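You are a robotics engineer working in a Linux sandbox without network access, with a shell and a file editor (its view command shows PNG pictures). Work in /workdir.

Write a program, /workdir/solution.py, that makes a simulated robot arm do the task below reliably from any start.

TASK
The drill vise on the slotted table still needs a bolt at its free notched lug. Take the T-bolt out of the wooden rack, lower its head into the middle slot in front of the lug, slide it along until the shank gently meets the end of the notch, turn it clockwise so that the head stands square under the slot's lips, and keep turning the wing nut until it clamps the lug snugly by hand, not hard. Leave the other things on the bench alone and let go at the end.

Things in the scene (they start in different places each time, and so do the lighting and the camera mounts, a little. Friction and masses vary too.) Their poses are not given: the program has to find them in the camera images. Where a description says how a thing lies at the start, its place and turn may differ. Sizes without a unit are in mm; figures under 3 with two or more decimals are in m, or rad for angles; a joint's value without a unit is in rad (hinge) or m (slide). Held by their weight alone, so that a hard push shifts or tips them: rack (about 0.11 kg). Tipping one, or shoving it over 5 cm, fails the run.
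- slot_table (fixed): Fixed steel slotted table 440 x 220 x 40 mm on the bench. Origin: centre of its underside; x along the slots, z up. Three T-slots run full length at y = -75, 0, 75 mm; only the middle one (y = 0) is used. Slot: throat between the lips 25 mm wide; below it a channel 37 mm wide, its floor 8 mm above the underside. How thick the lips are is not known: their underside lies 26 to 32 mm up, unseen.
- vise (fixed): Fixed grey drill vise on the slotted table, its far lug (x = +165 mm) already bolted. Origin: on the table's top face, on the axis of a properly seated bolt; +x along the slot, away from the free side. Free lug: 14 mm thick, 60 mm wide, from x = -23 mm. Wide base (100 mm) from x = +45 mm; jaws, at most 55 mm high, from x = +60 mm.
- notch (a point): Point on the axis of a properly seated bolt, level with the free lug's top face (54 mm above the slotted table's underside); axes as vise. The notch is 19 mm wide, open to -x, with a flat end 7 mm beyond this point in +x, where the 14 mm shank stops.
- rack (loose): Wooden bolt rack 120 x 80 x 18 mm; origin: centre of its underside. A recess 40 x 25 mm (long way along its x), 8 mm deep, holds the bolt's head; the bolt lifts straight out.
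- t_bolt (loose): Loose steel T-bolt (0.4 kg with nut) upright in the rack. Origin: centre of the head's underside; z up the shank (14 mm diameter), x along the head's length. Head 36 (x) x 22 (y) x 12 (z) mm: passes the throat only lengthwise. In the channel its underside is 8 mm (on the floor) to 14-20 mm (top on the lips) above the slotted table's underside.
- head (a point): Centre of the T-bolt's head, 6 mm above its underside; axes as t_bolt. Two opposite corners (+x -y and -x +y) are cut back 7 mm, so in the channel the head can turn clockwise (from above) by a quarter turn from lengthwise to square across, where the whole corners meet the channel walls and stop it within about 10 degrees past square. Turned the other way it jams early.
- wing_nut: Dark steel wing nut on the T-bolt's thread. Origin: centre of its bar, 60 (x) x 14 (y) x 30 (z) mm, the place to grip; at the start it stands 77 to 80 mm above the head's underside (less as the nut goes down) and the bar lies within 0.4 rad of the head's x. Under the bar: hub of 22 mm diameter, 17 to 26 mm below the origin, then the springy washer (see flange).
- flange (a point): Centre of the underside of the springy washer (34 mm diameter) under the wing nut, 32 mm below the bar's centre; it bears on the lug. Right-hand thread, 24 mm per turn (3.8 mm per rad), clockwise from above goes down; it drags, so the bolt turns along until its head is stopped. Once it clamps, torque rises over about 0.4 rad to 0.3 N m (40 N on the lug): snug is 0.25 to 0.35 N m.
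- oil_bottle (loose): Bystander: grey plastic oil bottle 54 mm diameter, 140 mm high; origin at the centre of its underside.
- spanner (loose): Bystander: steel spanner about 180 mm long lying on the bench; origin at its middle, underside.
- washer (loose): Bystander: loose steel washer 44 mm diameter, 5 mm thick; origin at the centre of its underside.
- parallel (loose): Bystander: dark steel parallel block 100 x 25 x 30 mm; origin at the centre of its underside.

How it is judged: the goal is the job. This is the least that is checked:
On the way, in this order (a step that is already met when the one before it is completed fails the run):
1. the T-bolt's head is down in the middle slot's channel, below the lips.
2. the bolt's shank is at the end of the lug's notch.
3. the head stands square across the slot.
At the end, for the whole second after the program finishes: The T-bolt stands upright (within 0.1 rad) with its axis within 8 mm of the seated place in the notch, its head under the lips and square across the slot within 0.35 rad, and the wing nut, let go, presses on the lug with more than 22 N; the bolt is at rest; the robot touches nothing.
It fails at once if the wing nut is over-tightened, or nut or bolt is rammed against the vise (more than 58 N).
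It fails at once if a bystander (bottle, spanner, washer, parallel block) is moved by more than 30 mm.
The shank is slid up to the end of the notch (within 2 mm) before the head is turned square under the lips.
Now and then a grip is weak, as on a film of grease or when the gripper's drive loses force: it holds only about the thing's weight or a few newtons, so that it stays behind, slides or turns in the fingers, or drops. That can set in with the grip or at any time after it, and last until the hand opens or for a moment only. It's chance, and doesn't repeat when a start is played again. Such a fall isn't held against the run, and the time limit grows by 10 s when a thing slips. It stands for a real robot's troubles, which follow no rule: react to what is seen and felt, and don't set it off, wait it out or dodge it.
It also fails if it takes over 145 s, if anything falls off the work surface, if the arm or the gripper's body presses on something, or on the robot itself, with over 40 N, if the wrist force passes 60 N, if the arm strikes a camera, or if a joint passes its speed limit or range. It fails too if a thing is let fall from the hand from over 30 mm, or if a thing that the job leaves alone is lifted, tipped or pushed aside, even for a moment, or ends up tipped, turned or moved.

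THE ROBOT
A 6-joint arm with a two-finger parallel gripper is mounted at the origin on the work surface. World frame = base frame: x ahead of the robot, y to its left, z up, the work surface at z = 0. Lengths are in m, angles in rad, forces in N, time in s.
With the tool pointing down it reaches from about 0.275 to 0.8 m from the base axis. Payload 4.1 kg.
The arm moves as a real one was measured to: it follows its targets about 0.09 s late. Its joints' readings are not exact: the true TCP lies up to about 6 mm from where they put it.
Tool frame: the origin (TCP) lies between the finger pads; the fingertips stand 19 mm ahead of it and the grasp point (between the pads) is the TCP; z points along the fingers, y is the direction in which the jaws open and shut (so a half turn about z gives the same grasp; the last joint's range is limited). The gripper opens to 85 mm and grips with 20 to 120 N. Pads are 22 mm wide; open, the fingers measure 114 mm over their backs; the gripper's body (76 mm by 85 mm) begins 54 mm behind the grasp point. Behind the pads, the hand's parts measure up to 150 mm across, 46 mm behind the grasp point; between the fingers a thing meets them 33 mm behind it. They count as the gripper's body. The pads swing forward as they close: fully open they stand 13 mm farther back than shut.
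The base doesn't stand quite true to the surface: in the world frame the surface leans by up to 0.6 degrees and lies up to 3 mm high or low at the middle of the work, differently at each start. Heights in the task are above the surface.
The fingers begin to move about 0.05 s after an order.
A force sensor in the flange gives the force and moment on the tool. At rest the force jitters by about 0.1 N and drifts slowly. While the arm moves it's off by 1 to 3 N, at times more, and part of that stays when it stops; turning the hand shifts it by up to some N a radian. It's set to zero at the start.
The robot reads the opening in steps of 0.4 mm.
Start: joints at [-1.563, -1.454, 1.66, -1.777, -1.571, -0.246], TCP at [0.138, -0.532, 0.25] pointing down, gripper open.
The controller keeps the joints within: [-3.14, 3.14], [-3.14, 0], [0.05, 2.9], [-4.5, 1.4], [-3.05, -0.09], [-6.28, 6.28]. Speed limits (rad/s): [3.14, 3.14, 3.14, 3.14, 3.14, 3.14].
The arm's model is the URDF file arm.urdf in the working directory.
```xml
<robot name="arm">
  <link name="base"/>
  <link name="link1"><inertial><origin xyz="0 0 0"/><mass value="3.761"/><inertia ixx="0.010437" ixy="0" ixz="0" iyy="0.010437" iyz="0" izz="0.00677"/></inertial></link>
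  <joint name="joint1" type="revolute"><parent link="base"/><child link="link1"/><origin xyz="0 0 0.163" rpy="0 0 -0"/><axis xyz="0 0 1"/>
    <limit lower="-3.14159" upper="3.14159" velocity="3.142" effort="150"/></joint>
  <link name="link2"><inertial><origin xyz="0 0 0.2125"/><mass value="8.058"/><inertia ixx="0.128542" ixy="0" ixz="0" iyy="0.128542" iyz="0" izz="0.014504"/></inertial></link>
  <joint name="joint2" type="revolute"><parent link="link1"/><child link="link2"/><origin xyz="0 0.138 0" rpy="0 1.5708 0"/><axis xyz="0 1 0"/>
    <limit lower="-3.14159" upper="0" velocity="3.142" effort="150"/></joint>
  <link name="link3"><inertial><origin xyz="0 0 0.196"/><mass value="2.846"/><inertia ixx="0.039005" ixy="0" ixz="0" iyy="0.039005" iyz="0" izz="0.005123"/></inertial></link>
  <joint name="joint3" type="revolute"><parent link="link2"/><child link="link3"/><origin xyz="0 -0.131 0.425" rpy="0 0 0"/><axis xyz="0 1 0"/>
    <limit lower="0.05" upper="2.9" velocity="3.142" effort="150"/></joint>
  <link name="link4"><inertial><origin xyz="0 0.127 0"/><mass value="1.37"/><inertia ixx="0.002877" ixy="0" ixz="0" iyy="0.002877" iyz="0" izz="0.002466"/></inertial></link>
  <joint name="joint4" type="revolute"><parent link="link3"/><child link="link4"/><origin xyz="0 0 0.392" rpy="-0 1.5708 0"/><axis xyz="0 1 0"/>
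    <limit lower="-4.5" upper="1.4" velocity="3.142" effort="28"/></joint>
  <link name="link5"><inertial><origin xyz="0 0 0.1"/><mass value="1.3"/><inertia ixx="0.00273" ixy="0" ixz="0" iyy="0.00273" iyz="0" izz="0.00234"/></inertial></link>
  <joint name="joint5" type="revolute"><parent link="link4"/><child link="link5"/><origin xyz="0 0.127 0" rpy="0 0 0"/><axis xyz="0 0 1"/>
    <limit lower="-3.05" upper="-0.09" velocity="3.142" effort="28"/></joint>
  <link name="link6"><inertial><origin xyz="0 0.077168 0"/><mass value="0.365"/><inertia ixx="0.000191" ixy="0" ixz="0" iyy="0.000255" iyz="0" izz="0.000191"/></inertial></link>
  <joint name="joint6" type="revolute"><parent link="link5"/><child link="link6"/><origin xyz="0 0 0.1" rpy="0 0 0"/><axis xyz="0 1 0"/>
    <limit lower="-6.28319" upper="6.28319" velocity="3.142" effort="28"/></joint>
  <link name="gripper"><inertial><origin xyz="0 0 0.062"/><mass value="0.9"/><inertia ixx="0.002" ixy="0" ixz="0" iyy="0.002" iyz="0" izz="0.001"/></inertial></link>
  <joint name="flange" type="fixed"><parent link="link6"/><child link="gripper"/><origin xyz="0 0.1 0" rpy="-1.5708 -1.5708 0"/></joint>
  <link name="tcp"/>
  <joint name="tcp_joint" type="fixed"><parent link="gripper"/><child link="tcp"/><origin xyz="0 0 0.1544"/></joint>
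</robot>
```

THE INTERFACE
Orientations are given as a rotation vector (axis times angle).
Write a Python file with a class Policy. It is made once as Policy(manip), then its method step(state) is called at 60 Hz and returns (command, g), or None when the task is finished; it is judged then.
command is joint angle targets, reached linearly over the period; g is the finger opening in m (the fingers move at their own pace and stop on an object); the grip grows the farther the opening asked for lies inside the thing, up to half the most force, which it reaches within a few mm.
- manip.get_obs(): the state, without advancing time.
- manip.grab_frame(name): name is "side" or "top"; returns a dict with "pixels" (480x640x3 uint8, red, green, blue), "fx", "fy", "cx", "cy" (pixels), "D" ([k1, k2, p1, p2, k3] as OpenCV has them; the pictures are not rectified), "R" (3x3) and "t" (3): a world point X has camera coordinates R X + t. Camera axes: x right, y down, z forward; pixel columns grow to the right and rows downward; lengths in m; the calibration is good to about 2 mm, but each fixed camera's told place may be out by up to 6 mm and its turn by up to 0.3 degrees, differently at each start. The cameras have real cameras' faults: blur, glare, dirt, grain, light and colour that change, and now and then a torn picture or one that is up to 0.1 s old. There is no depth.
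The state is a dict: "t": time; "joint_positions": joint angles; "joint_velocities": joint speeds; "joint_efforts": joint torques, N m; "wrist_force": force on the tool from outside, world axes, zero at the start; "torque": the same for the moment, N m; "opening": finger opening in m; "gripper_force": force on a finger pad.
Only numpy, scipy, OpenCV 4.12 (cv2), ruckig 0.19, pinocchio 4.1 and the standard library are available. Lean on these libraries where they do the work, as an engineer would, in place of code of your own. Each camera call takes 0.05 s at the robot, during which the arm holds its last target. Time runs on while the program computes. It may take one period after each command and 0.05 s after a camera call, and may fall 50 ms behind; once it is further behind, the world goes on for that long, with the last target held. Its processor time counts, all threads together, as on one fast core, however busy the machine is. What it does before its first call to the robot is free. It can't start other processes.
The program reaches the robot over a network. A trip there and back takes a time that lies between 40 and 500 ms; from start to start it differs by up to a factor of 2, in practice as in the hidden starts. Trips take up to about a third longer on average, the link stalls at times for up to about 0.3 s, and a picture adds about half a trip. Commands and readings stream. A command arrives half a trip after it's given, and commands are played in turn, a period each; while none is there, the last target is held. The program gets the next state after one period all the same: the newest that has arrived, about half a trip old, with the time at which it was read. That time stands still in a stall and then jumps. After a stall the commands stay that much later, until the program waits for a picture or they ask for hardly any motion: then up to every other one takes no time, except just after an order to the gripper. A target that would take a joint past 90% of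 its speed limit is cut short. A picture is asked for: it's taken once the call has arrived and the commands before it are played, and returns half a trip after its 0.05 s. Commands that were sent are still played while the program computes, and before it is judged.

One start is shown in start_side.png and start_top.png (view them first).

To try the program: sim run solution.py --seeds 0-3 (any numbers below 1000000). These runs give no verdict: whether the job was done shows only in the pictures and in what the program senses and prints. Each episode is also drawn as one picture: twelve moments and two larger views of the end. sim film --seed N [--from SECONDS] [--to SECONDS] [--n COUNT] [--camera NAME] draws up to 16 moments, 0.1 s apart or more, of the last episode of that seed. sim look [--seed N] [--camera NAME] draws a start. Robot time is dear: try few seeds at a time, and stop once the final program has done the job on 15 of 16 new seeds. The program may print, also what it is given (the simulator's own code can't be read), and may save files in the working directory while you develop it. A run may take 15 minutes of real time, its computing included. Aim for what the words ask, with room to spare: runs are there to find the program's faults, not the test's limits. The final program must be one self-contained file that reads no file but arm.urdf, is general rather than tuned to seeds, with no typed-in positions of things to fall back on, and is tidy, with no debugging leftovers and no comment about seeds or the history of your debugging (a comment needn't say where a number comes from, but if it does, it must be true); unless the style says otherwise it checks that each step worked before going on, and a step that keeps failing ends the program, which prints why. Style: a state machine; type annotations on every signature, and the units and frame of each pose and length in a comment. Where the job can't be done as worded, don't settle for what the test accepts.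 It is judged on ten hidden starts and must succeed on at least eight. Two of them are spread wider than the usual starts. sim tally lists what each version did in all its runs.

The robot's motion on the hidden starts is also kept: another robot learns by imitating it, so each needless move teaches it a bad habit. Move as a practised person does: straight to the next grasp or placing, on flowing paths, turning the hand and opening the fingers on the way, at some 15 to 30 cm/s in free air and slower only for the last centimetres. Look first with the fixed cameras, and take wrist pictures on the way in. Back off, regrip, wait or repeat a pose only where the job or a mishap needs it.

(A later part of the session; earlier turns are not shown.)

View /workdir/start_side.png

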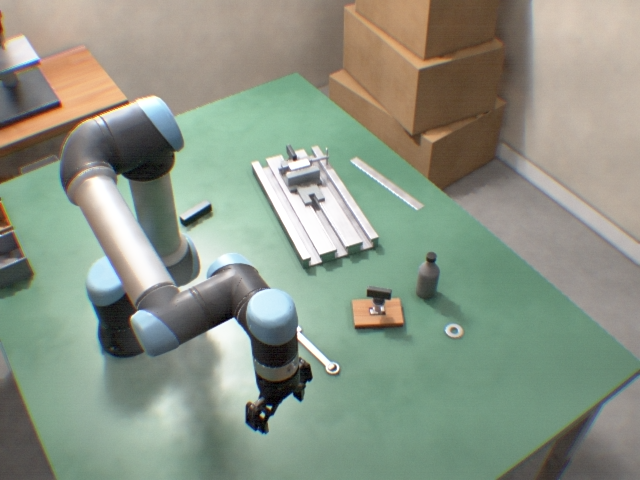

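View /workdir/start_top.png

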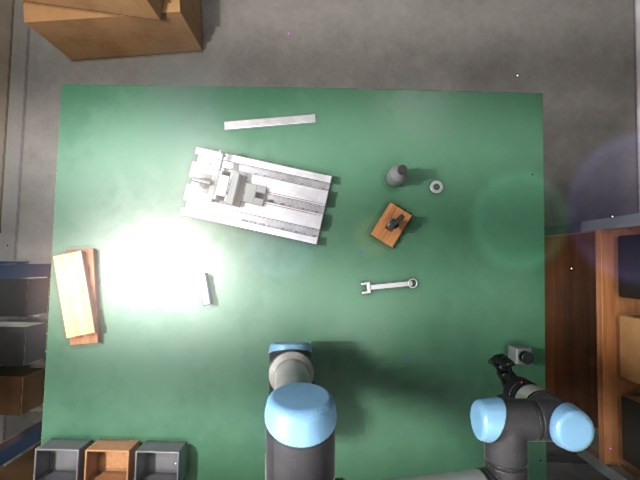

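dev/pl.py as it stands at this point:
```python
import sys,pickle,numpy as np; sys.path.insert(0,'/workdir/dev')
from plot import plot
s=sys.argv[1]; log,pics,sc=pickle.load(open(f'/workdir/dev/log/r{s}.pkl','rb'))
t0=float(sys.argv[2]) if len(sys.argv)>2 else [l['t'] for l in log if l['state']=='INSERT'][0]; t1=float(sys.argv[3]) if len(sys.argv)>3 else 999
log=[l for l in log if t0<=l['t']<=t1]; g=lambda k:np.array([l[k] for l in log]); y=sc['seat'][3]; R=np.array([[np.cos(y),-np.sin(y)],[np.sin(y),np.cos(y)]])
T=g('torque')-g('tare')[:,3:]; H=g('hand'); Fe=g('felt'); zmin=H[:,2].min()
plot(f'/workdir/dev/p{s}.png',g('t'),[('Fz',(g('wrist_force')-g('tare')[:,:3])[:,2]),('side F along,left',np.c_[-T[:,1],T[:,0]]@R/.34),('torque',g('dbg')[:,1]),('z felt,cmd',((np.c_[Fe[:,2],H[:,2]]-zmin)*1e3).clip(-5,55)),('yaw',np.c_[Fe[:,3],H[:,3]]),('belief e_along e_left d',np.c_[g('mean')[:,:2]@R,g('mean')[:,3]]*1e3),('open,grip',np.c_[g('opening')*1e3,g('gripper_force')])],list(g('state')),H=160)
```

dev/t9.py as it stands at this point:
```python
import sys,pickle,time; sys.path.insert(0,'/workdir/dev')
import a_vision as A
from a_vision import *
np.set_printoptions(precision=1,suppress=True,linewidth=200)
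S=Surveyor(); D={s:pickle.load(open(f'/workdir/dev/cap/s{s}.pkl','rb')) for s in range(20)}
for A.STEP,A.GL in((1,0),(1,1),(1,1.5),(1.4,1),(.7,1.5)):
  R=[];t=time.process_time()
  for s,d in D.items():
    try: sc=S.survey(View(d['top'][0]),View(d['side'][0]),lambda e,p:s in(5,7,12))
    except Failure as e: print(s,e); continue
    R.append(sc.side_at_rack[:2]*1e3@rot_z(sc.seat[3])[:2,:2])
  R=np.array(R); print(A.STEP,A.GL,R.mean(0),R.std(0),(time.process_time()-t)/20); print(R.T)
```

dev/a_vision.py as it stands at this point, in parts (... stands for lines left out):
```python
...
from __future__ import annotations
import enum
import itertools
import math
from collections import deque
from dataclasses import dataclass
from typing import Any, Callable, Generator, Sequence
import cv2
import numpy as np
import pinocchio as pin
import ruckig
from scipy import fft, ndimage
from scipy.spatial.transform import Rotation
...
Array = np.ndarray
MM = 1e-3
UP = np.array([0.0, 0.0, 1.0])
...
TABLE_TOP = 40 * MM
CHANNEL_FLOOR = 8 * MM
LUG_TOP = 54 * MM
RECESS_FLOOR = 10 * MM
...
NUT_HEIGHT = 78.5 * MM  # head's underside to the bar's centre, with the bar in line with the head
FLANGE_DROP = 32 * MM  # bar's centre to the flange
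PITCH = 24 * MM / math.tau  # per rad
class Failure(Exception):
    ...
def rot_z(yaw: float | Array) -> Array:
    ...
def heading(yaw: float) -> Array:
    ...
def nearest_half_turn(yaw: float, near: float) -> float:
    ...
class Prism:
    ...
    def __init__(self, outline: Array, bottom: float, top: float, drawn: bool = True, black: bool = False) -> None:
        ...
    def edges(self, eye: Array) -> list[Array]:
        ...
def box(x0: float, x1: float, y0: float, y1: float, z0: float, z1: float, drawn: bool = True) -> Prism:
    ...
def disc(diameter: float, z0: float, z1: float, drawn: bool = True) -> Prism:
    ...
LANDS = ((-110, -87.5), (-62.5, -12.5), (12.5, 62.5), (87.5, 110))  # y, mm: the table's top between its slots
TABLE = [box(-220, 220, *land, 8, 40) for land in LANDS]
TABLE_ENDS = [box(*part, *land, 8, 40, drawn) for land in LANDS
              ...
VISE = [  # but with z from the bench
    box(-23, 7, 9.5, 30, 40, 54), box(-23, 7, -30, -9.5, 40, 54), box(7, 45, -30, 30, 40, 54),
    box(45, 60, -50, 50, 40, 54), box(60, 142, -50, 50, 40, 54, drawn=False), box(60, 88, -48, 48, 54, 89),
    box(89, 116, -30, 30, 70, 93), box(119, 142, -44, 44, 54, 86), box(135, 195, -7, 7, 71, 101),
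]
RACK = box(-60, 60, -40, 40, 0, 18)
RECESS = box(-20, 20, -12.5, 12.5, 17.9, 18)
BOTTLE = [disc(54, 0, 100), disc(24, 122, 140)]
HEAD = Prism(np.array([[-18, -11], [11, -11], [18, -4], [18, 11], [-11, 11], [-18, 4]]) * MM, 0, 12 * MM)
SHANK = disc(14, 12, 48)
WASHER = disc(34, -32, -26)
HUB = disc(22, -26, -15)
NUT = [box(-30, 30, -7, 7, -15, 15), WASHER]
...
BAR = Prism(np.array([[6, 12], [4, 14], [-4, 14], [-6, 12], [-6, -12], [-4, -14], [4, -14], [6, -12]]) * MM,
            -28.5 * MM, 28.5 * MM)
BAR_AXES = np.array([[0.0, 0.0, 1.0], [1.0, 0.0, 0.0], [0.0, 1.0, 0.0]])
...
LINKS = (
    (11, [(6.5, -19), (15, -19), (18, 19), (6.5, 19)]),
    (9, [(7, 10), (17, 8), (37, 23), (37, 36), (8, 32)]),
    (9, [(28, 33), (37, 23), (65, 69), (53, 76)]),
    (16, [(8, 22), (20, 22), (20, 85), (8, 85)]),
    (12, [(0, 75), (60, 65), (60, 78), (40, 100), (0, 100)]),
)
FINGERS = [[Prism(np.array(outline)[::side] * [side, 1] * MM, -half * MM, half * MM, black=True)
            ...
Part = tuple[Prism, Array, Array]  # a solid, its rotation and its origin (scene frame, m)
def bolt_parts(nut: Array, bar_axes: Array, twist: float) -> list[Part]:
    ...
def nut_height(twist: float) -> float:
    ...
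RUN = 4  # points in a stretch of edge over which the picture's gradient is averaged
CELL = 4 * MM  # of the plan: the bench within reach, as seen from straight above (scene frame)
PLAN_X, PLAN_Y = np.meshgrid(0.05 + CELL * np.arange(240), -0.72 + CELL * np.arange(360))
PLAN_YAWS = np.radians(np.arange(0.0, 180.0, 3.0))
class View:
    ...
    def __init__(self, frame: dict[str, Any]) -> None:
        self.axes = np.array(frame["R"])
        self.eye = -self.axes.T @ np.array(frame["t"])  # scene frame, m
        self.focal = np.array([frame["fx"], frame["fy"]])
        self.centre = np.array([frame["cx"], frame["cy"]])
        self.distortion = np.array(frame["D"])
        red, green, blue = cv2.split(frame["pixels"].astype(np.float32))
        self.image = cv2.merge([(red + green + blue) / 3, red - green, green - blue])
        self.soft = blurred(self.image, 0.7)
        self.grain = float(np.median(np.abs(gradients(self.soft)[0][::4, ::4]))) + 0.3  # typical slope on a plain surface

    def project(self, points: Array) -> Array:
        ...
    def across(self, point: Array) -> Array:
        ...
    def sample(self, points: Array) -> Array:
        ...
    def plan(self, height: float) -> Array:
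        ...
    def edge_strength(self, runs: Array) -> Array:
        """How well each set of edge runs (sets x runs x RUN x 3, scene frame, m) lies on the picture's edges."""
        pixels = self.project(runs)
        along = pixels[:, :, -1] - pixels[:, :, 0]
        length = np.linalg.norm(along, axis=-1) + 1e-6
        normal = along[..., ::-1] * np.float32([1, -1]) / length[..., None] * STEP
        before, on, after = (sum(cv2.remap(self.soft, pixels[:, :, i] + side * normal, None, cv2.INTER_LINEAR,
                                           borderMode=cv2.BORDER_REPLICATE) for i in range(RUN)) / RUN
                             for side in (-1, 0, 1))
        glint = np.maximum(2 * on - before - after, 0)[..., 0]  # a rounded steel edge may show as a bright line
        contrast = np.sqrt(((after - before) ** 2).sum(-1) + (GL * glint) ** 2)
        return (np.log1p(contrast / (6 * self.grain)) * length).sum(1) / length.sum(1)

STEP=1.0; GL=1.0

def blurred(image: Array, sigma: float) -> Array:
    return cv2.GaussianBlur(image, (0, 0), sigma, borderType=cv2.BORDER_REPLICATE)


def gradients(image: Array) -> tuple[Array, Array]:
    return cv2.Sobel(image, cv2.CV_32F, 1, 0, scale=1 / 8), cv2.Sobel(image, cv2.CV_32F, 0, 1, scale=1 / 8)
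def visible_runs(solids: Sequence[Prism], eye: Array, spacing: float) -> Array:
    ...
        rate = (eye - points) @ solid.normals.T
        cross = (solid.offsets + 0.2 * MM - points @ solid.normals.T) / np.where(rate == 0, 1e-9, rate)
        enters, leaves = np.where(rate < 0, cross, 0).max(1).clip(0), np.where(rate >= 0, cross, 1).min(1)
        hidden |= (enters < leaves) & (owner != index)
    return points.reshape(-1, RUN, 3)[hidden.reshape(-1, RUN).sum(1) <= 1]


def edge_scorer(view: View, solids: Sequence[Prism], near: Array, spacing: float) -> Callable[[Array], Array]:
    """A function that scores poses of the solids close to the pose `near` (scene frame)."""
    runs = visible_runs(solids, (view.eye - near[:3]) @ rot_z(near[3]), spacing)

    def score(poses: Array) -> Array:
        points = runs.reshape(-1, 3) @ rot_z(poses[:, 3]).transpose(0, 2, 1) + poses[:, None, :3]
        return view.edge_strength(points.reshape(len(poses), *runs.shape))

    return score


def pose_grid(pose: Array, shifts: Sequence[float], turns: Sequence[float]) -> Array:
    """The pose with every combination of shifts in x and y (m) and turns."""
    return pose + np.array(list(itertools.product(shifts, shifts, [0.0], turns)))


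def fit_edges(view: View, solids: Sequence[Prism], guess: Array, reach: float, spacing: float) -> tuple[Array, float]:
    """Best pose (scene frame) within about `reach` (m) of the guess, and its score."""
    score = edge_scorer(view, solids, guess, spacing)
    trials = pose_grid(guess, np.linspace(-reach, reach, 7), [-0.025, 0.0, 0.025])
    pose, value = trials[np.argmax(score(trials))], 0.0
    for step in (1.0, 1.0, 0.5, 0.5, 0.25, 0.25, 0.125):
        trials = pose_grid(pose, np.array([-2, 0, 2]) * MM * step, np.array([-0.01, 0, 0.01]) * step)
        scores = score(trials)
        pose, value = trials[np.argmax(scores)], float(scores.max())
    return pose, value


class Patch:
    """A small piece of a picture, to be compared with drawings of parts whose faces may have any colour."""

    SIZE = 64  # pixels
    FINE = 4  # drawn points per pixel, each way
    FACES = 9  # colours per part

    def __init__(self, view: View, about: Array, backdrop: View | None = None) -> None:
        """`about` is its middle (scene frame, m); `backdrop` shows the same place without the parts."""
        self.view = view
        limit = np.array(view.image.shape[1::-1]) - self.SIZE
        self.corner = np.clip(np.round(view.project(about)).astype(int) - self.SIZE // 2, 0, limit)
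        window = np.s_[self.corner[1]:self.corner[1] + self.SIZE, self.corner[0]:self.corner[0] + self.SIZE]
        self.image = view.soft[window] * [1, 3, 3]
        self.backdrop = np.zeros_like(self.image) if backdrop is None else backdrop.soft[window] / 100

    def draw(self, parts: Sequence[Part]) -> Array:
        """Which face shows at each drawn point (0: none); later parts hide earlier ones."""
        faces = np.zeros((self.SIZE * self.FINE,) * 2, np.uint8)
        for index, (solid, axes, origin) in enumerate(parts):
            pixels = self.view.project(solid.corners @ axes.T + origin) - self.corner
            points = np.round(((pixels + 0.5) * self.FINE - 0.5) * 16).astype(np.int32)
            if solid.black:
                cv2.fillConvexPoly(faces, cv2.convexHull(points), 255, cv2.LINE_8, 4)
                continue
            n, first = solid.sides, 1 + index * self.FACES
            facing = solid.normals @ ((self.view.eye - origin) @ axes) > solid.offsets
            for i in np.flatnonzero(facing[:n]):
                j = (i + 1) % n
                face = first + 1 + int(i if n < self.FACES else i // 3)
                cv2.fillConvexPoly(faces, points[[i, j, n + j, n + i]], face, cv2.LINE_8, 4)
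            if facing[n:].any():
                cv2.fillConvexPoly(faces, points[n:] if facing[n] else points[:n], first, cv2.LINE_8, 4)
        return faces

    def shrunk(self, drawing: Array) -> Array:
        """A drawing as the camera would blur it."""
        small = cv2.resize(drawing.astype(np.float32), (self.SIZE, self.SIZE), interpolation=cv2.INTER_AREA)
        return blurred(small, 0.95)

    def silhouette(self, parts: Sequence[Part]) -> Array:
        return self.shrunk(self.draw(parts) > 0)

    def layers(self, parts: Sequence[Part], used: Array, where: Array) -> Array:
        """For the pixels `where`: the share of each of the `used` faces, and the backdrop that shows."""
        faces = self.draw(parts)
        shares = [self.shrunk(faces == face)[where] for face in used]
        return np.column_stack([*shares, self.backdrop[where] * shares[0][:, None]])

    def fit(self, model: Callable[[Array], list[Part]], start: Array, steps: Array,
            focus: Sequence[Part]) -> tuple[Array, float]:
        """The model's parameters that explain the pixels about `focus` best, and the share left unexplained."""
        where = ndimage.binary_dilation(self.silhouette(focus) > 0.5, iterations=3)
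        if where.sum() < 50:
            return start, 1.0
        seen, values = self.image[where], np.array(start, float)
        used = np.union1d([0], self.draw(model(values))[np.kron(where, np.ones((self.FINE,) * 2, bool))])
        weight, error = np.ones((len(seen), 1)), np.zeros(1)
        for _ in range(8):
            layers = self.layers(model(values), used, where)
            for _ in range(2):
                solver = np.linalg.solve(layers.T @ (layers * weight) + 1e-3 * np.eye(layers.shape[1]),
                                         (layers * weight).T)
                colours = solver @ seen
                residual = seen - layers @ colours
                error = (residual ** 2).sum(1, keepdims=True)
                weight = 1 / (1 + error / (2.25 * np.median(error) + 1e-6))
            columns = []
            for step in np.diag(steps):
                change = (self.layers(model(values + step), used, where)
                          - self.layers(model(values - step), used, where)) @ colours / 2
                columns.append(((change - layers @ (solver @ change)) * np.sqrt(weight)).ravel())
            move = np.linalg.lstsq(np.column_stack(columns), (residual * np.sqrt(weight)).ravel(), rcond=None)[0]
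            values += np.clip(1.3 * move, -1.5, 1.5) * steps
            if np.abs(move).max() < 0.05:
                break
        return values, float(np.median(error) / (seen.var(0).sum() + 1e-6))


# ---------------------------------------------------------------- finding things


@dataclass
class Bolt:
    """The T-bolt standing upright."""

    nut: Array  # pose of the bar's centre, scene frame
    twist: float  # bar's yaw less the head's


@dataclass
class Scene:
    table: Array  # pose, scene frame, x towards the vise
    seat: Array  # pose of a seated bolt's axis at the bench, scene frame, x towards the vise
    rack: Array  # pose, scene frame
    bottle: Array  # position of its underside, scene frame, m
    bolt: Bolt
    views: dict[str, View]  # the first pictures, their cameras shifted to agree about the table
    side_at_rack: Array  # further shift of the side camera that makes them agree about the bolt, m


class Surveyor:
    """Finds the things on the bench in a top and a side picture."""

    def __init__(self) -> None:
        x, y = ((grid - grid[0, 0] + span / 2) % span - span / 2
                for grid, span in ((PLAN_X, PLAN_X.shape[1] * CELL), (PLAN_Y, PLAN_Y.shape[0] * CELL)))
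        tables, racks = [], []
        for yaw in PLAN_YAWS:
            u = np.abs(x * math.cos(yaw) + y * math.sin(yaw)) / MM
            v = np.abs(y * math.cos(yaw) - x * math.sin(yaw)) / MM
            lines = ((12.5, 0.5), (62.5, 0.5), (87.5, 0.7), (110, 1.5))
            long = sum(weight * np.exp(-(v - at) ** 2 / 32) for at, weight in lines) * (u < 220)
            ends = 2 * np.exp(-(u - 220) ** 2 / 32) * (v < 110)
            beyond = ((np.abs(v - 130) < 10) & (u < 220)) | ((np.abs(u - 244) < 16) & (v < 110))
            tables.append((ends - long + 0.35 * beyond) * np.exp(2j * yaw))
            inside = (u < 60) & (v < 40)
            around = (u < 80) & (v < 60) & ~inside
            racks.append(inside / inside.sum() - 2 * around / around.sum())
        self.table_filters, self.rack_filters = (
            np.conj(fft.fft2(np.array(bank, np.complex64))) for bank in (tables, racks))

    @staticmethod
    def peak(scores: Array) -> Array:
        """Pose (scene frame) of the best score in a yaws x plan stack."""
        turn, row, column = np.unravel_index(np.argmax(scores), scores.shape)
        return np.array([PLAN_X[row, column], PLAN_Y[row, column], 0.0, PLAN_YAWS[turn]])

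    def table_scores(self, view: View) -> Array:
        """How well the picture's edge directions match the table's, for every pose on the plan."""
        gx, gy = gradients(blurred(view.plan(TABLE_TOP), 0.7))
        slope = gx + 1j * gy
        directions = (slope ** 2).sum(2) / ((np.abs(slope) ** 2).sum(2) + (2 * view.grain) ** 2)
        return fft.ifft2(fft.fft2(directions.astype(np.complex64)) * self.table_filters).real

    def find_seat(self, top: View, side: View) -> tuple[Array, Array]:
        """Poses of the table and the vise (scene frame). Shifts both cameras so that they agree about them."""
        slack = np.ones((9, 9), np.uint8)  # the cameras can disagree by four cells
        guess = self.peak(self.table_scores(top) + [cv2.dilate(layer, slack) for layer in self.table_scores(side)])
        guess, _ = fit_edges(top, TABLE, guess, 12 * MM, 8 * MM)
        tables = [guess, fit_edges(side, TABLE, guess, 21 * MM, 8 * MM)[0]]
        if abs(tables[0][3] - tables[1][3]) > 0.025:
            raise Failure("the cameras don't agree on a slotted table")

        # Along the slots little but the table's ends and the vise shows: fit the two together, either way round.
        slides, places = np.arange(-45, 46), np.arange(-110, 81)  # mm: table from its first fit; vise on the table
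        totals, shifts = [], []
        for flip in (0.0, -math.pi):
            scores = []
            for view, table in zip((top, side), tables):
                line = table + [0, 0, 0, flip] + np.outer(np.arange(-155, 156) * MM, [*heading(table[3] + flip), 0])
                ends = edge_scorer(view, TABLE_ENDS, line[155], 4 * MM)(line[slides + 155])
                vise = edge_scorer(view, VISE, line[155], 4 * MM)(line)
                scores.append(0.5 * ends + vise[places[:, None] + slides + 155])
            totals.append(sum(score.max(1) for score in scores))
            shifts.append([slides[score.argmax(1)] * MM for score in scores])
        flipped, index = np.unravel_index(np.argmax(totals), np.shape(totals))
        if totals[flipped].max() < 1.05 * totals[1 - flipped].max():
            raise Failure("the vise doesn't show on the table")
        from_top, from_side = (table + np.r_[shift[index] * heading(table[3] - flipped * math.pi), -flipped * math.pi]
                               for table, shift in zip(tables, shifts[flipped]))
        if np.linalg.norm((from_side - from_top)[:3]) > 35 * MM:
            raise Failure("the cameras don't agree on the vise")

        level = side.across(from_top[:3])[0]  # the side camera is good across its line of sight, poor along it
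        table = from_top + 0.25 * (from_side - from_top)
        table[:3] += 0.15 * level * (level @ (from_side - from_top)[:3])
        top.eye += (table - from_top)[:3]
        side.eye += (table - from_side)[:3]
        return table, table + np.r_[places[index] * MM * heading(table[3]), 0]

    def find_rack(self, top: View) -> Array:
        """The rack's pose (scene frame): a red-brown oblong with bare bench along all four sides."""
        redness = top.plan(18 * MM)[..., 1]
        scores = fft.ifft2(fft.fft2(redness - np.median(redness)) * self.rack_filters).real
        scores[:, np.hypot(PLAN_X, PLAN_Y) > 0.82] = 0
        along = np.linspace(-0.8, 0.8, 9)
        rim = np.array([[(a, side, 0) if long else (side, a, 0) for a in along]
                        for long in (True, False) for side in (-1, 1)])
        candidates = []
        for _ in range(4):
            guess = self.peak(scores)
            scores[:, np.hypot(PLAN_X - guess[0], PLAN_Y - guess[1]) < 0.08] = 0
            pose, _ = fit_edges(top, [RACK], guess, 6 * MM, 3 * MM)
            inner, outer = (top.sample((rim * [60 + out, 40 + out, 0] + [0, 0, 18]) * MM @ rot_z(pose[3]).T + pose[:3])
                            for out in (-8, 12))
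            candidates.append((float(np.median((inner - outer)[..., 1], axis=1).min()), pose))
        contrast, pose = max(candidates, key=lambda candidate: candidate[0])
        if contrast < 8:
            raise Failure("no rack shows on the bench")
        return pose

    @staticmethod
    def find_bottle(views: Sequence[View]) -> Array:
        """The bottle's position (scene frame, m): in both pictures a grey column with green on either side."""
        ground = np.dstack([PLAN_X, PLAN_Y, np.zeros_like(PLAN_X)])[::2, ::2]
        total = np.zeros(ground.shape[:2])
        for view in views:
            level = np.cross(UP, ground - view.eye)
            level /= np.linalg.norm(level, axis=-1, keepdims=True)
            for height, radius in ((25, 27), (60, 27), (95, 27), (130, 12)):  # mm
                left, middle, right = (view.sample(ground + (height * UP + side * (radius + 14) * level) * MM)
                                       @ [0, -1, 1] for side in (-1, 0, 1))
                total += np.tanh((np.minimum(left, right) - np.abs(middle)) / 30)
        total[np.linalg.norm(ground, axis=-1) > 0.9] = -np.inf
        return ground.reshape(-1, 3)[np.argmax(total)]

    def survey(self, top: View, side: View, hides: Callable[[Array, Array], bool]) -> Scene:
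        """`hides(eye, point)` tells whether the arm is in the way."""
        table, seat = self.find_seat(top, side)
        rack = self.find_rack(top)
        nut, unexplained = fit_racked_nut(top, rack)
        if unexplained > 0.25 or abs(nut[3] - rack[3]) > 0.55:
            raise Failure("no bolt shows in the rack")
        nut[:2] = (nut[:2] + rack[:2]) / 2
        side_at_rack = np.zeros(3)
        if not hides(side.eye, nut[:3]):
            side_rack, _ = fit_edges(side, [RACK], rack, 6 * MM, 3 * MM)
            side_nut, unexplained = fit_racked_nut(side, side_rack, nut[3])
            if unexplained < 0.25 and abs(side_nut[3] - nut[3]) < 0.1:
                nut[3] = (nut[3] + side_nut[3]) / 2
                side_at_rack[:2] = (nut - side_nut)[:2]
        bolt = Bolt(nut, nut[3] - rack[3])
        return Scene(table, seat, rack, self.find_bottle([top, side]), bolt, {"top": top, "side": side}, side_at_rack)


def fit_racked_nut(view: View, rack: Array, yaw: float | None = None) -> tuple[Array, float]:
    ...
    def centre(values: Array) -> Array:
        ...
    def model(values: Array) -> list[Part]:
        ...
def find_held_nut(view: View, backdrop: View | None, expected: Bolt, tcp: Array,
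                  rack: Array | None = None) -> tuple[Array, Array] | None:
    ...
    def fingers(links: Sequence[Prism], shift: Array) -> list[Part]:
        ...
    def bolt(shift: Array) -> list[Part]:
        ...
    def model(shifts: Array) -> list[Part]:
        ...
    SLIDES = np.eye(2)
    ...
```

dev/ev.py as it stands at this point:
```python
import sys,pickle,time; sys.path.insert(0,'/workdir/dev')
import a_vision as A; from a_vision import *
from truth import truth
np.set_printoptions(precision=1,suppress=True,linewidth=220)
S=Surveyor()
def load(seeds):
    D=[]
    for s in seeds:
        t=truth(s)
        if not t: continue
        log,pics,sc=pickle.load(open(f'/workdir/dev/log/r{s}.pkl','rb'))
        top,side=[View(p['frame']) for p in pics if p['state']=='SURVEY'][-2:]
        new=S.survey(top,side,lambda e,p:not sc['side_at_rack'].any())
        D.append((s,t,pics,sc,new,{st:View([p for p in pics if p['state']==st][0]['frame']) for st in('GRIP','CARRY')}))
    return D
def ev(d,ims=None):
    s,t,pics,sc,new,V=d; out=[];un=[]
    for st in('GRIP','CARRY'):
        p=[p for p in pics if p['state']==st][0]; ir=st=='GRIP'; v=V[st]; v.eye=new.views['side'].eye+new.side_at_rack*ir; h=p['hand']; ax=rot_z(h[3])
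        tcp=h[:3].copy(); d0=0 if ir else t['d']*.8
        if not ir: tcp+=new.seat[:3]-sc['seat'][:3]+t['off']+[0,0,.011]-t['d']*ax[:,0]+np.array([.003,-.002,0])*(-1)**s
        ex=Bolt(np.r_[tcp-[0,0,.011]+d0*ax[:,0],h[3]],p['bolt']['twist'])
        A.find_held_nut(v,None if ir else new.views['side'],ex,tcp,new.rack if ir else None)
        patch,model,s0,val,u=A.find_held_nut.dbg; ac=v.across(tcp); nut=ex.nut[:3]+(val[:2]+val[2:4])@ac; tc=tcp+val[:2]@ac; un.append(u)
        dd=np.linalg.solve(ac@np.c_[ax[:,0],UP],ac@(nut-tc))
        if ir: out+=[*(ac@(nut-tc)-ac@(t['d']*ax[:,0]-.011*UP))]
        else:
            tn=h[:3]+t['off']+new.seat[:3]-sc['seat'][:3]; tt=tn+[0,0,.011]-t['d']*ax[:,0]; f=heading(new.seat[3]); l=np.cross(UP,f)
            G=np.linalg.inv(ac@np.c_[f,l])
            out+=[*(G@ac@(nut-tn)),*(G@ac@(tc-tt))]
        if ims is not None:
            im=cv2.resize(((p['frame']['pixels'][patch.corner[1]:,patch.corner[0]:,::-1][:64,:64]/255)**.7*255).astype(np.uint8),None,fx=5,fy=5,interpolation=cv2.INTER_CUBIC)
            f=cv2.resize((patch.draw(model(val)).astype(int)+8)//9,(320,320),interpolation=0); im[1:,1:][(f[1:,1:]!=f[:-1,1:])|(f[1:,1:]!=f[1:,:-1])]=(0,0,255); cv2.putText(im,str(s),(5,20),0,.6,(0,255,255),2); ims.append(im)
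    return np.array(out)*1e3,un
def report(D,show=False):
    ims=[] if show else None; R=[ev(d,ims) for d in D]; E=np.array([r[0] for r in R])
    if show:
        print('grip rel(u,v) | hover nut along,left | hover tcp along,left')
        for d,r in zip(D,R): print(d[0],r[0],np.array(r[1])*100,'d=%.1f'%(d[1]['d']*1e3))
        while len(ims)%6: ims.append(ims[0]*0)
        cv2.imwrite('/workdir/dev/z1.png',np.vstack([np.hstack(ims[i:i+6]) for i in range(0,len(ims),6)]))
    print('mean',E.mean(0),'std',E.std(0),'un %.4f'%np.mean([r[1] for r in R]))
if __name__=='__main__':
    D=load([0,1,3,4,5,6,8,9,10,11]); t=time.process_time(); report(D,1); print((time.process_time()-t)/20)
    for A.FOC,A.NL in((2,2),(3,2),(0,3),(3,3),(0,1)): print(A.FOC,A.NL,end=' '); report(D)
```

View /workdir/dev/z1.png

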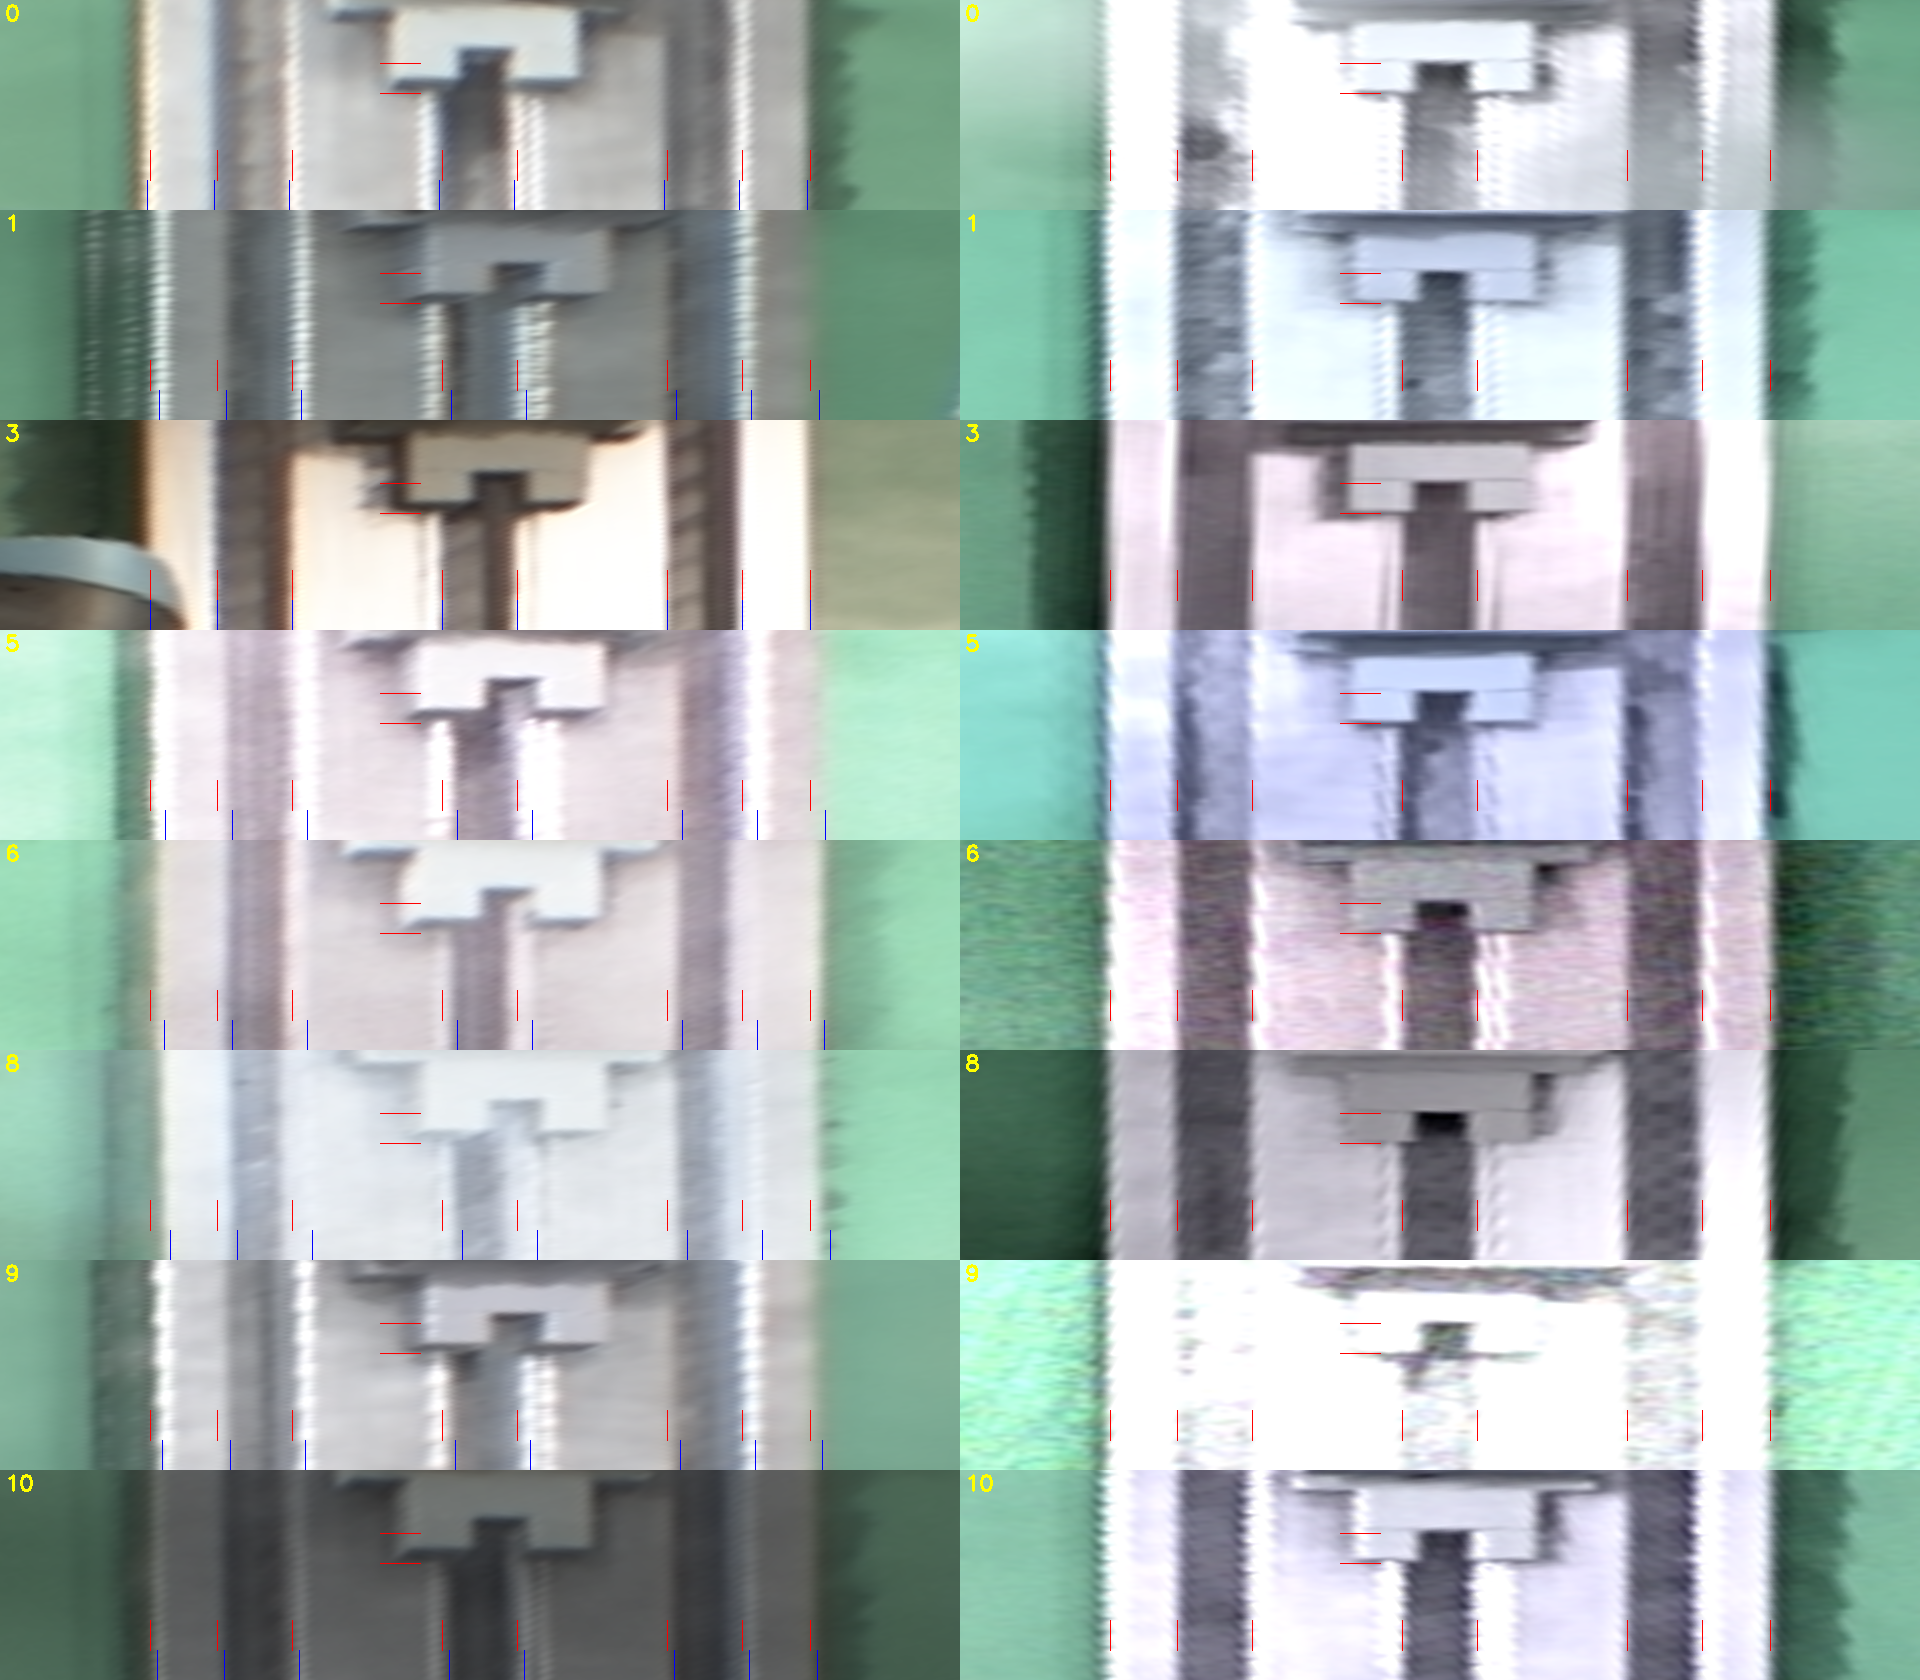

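```bash
cd /workdir; python dev/pl.py 9 14 28; python dev/pl.py 10 30
```

View /workdir/dev/p9.png

View /workdir/dev/p10.png

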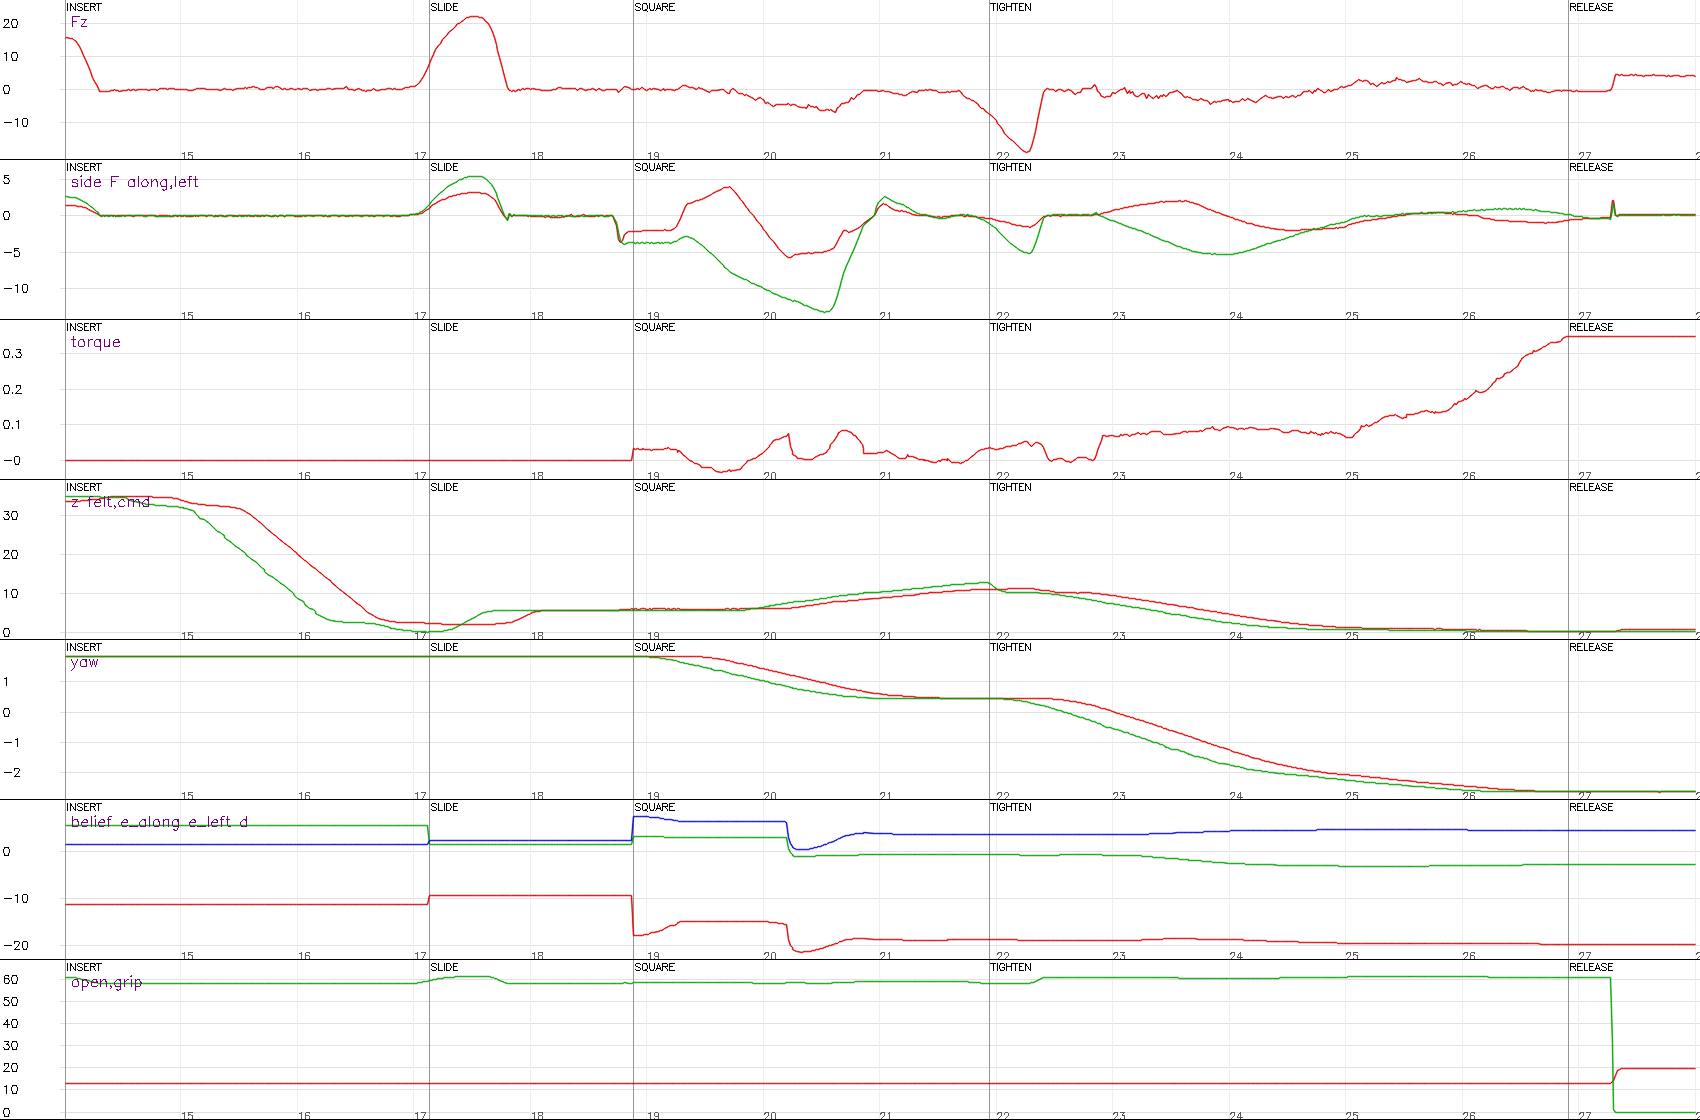

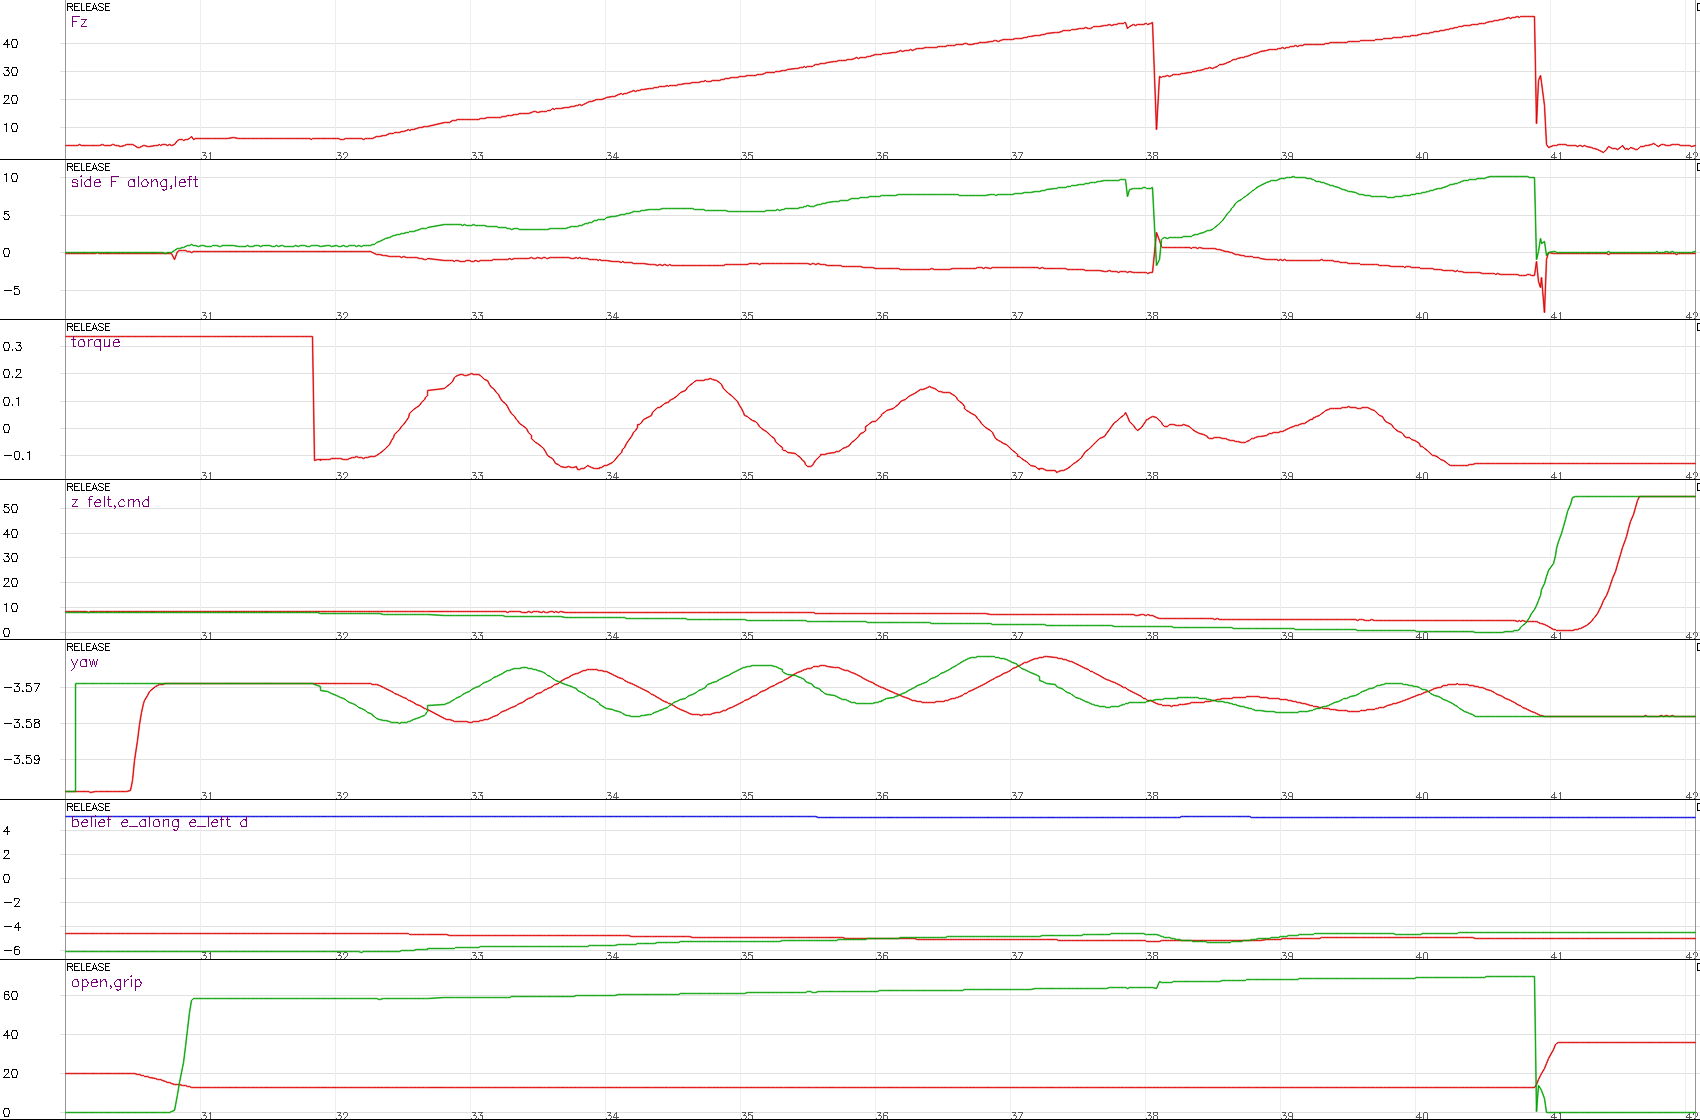

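```bash
cd /workdir; python - <<'E'
s=open('dev/a_vision.py').read()
a=s.index("        normal = along[..., ::-1]"); b=s.index("def blurred(")
s=s[:a]+'''        gx, gy = (sum(cv2.remap(slope, pixels[:, :, i], None, cv2.INTER_LINEAR) for i in range(RUN)) / RUN
                  for slope in self.slopes)
        contrast = np.linalg.norm(gx * along[..., 1:] - gy * along[..., :1], axis=-1) / length
        return (np.log1p(contrast / (3 * self.grain)) * length).sum(1) / length.sum(1)


'''+s[b:]
s=s.replace("        self.grain = float(np.median(np.abs(gradients(self.soft)[0][::4, ::4])))","        self.slopes = gradients(self.soft)\n        self.grain = float(np.median(np.abs(self.slopes[0][::4, ::4])))")
s=s.replace('''    runs = visible_runs(solids, (view.eye - near[:3]) @ rot_z(near[3]), spacing)

    def score(''','''    return run_scorer(view, visible_runs(solids, (view.eye - near[:3]) @ rot_z(near[3]), spacing))


def run_scorer(view: View, runs: Array) -> Scorer:
    """A function that scores poses (scene frame) of a thing with these edge runs (its own frame, m)."""

    def score(''').replace("spacing: float) -> Callable[[Array], Array]:","spacing: float) -> Scorer:").replace("def edge_scorer(","Scorer = Callable[[Array], Array]\n\n\ndef edge_scorer(")
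s=s.replace('''def fit_edges(view: View, solids: Sequence[Prism], guess: Array, reach: float, spacing: float) -> tuple[Array, float]:
    """Best pose (scene frame) within about `reach` (m) of the guess, and its score."""
    score = edge_scorer(view, solids, guess, spacing)
''','''def best_pose(score: Scorer, guess: Array, reach: float) -> Array:
    """The best-scoring pose (scene frame) within about `reach` (m) of the guess."""
''').replace("pose, value = trials[np.argmax(score(trials))], 0.0","pose = trials[np.argmax(score(trials))]").replace('''        scores = score(trials)
        pose, value = trials[np.argmax(scores)], float(scores.max())
    return pose, value''','''        pose = trials[np.argmax(score(trials))]
    return pose''')
s=s.replace('''        guess, _ = fit_edges(top, TABLE, guess, 12 * MM, 8 * MM)
        tables = [guess, fit_edges(side, TABLE, guess, 21 * MM, 8 * MM)[0]]
''','''        guess = best_pose(edge_scorer(top, TABLE, guess, 8 * MM), guess, 12 * MM)
        tables = [guess, self.sharpen(side, best_pose(edge_scorer(side, TABLE, guess, 8 * MM), guess, 21 * MM))]
''')
s=s.replace('''    def find_seat(''','''    @staticmethod
    def sharpen(side: View, table: Array) -> Array:
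        """Refit the table's pose (scene frame) across the slots to its far edges alone: the near ones glint."""
        away = -math.copysign(1, (side.eye - table[:3]) @ heading(table[3] + math.pi / 2))
        along = np.linspace(-215, 215, 22 * RUN).reshape(-1, RUN)
        runs = np.vstack([np.dstack(np.broadcast_arrays(along, away * y, 40)) for y in (-87.5, 62.5, 110)]) * MM
        left = heading(table[3] + math.pi / 2)
        trials = np.array([table + np.r_[shift * left, turn]
                           for shift in np.arange(-8, 8.1, 0.4) * MM for turn in np.arange(-0.012, 0.013, 0.002)])
        return trials[np.argmax(run_scorer(side, runs)(trials))]

    def find_seat(''')
s=s.replace("pose, _ = fit_edges(top, [RACK], guess, 6 * MM, 3 * MM)","pose = best_pose(edge_scorer(top, [RACK], guess, 3 * MM), guess, 6 * MM)")
s=s.replace("side_rack, _ = fit_edges(side, [RACK], rack, 6 * MM, 3 * MM)","side_rack = best_pose(edge_scorer(side, [RACK], rack, 3 * MM), rack, 6 * MM)")
open('dev/a_vision.py','w').write(s)
e=open('dev/ev.py').read()
e=e.replace("8,9,10,11]","8,10,11]").replace("((2,2),(3,2),(0,3),(3,3),(0,1))","((0,3),)")
open('dev/ev.py','w').write(e)
E
OMP_NUM_THREADS=1 python dev/ev.py; sed -i 's/for A.STEP,A.GL in.*/for A.STEP,A.GL in((1,0),):/' dev/t9.py;  OMP_NUM_THREADS=1 python dev/t9.py
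```

```text
grip rel(u,v) | hover nut along,left | hover tcp along,left
0 [-1.4 -7.4 -3.6 -0.8  1.4 -1.5] [4.5 9.5] d=2.5
1 [-1.6 -0.5  1.9 -0.9 10.1 -9.9] [3.4 4.7] d=0.7
3 [-2.9 -1.6  2.5 -1.4 11.7 -4.2] [5.1 1.6] d=3.0
4 [ -0.3 -11.1   5.7   0.2   6.9  -1.8] [ 6.9 14.9] d=10.4
5 [-5.7 -7.7  3.2 -1.4 11.9 -3.7] [5.  6.8] d=5.8
6 [-1.7 -0.6  3.5 -1.7 10.5 -3.1] [4.1 5.5] d=0.7
8 [-4.3  1.   3.5 -3.5  9.1 -7. ] [3.2 2.7] d=3.9
10 [-4.1 -2.   2.9 -0.9  3.6 -1.6] [3.1 6.3] d=5.7
11 [ -2.3 -13.4   4.7  -1.3   9.2  -2.1] [2.9 5.6] d=7.2
mean [-2.7 -4.8  2.7 -1.3  8.3 -3.9] std [1.6 4.9 2.5 0.9 3.4 2.7] un 0.0533
0.20331793505
0 3 mean [-1.5 -4.8  2.5 -1.2  5.3 -3.4] std [1.4 5.8 2.5 1.  2.8 1.8] un 0.0625
1 0 [-0.1  0.8] [2.4 2.3] 0.7036957531500001
[[ 0.5 -3.4  2.7 -2.6  0.1  0.  -2.2  0.  -4.6  1.5  2.3  2.4  0.  -0.6 -3.  -1.7 -1.6  1.1  4.9  2.4]
 [ 0.5  1.2  0.1  0.1  5.6  0.  -3.5  0.   4.   4.1  0.8  1.6  0.   3.3  1.9 -2.6  2.3 -0.6 -1.6 -1.9]]
```

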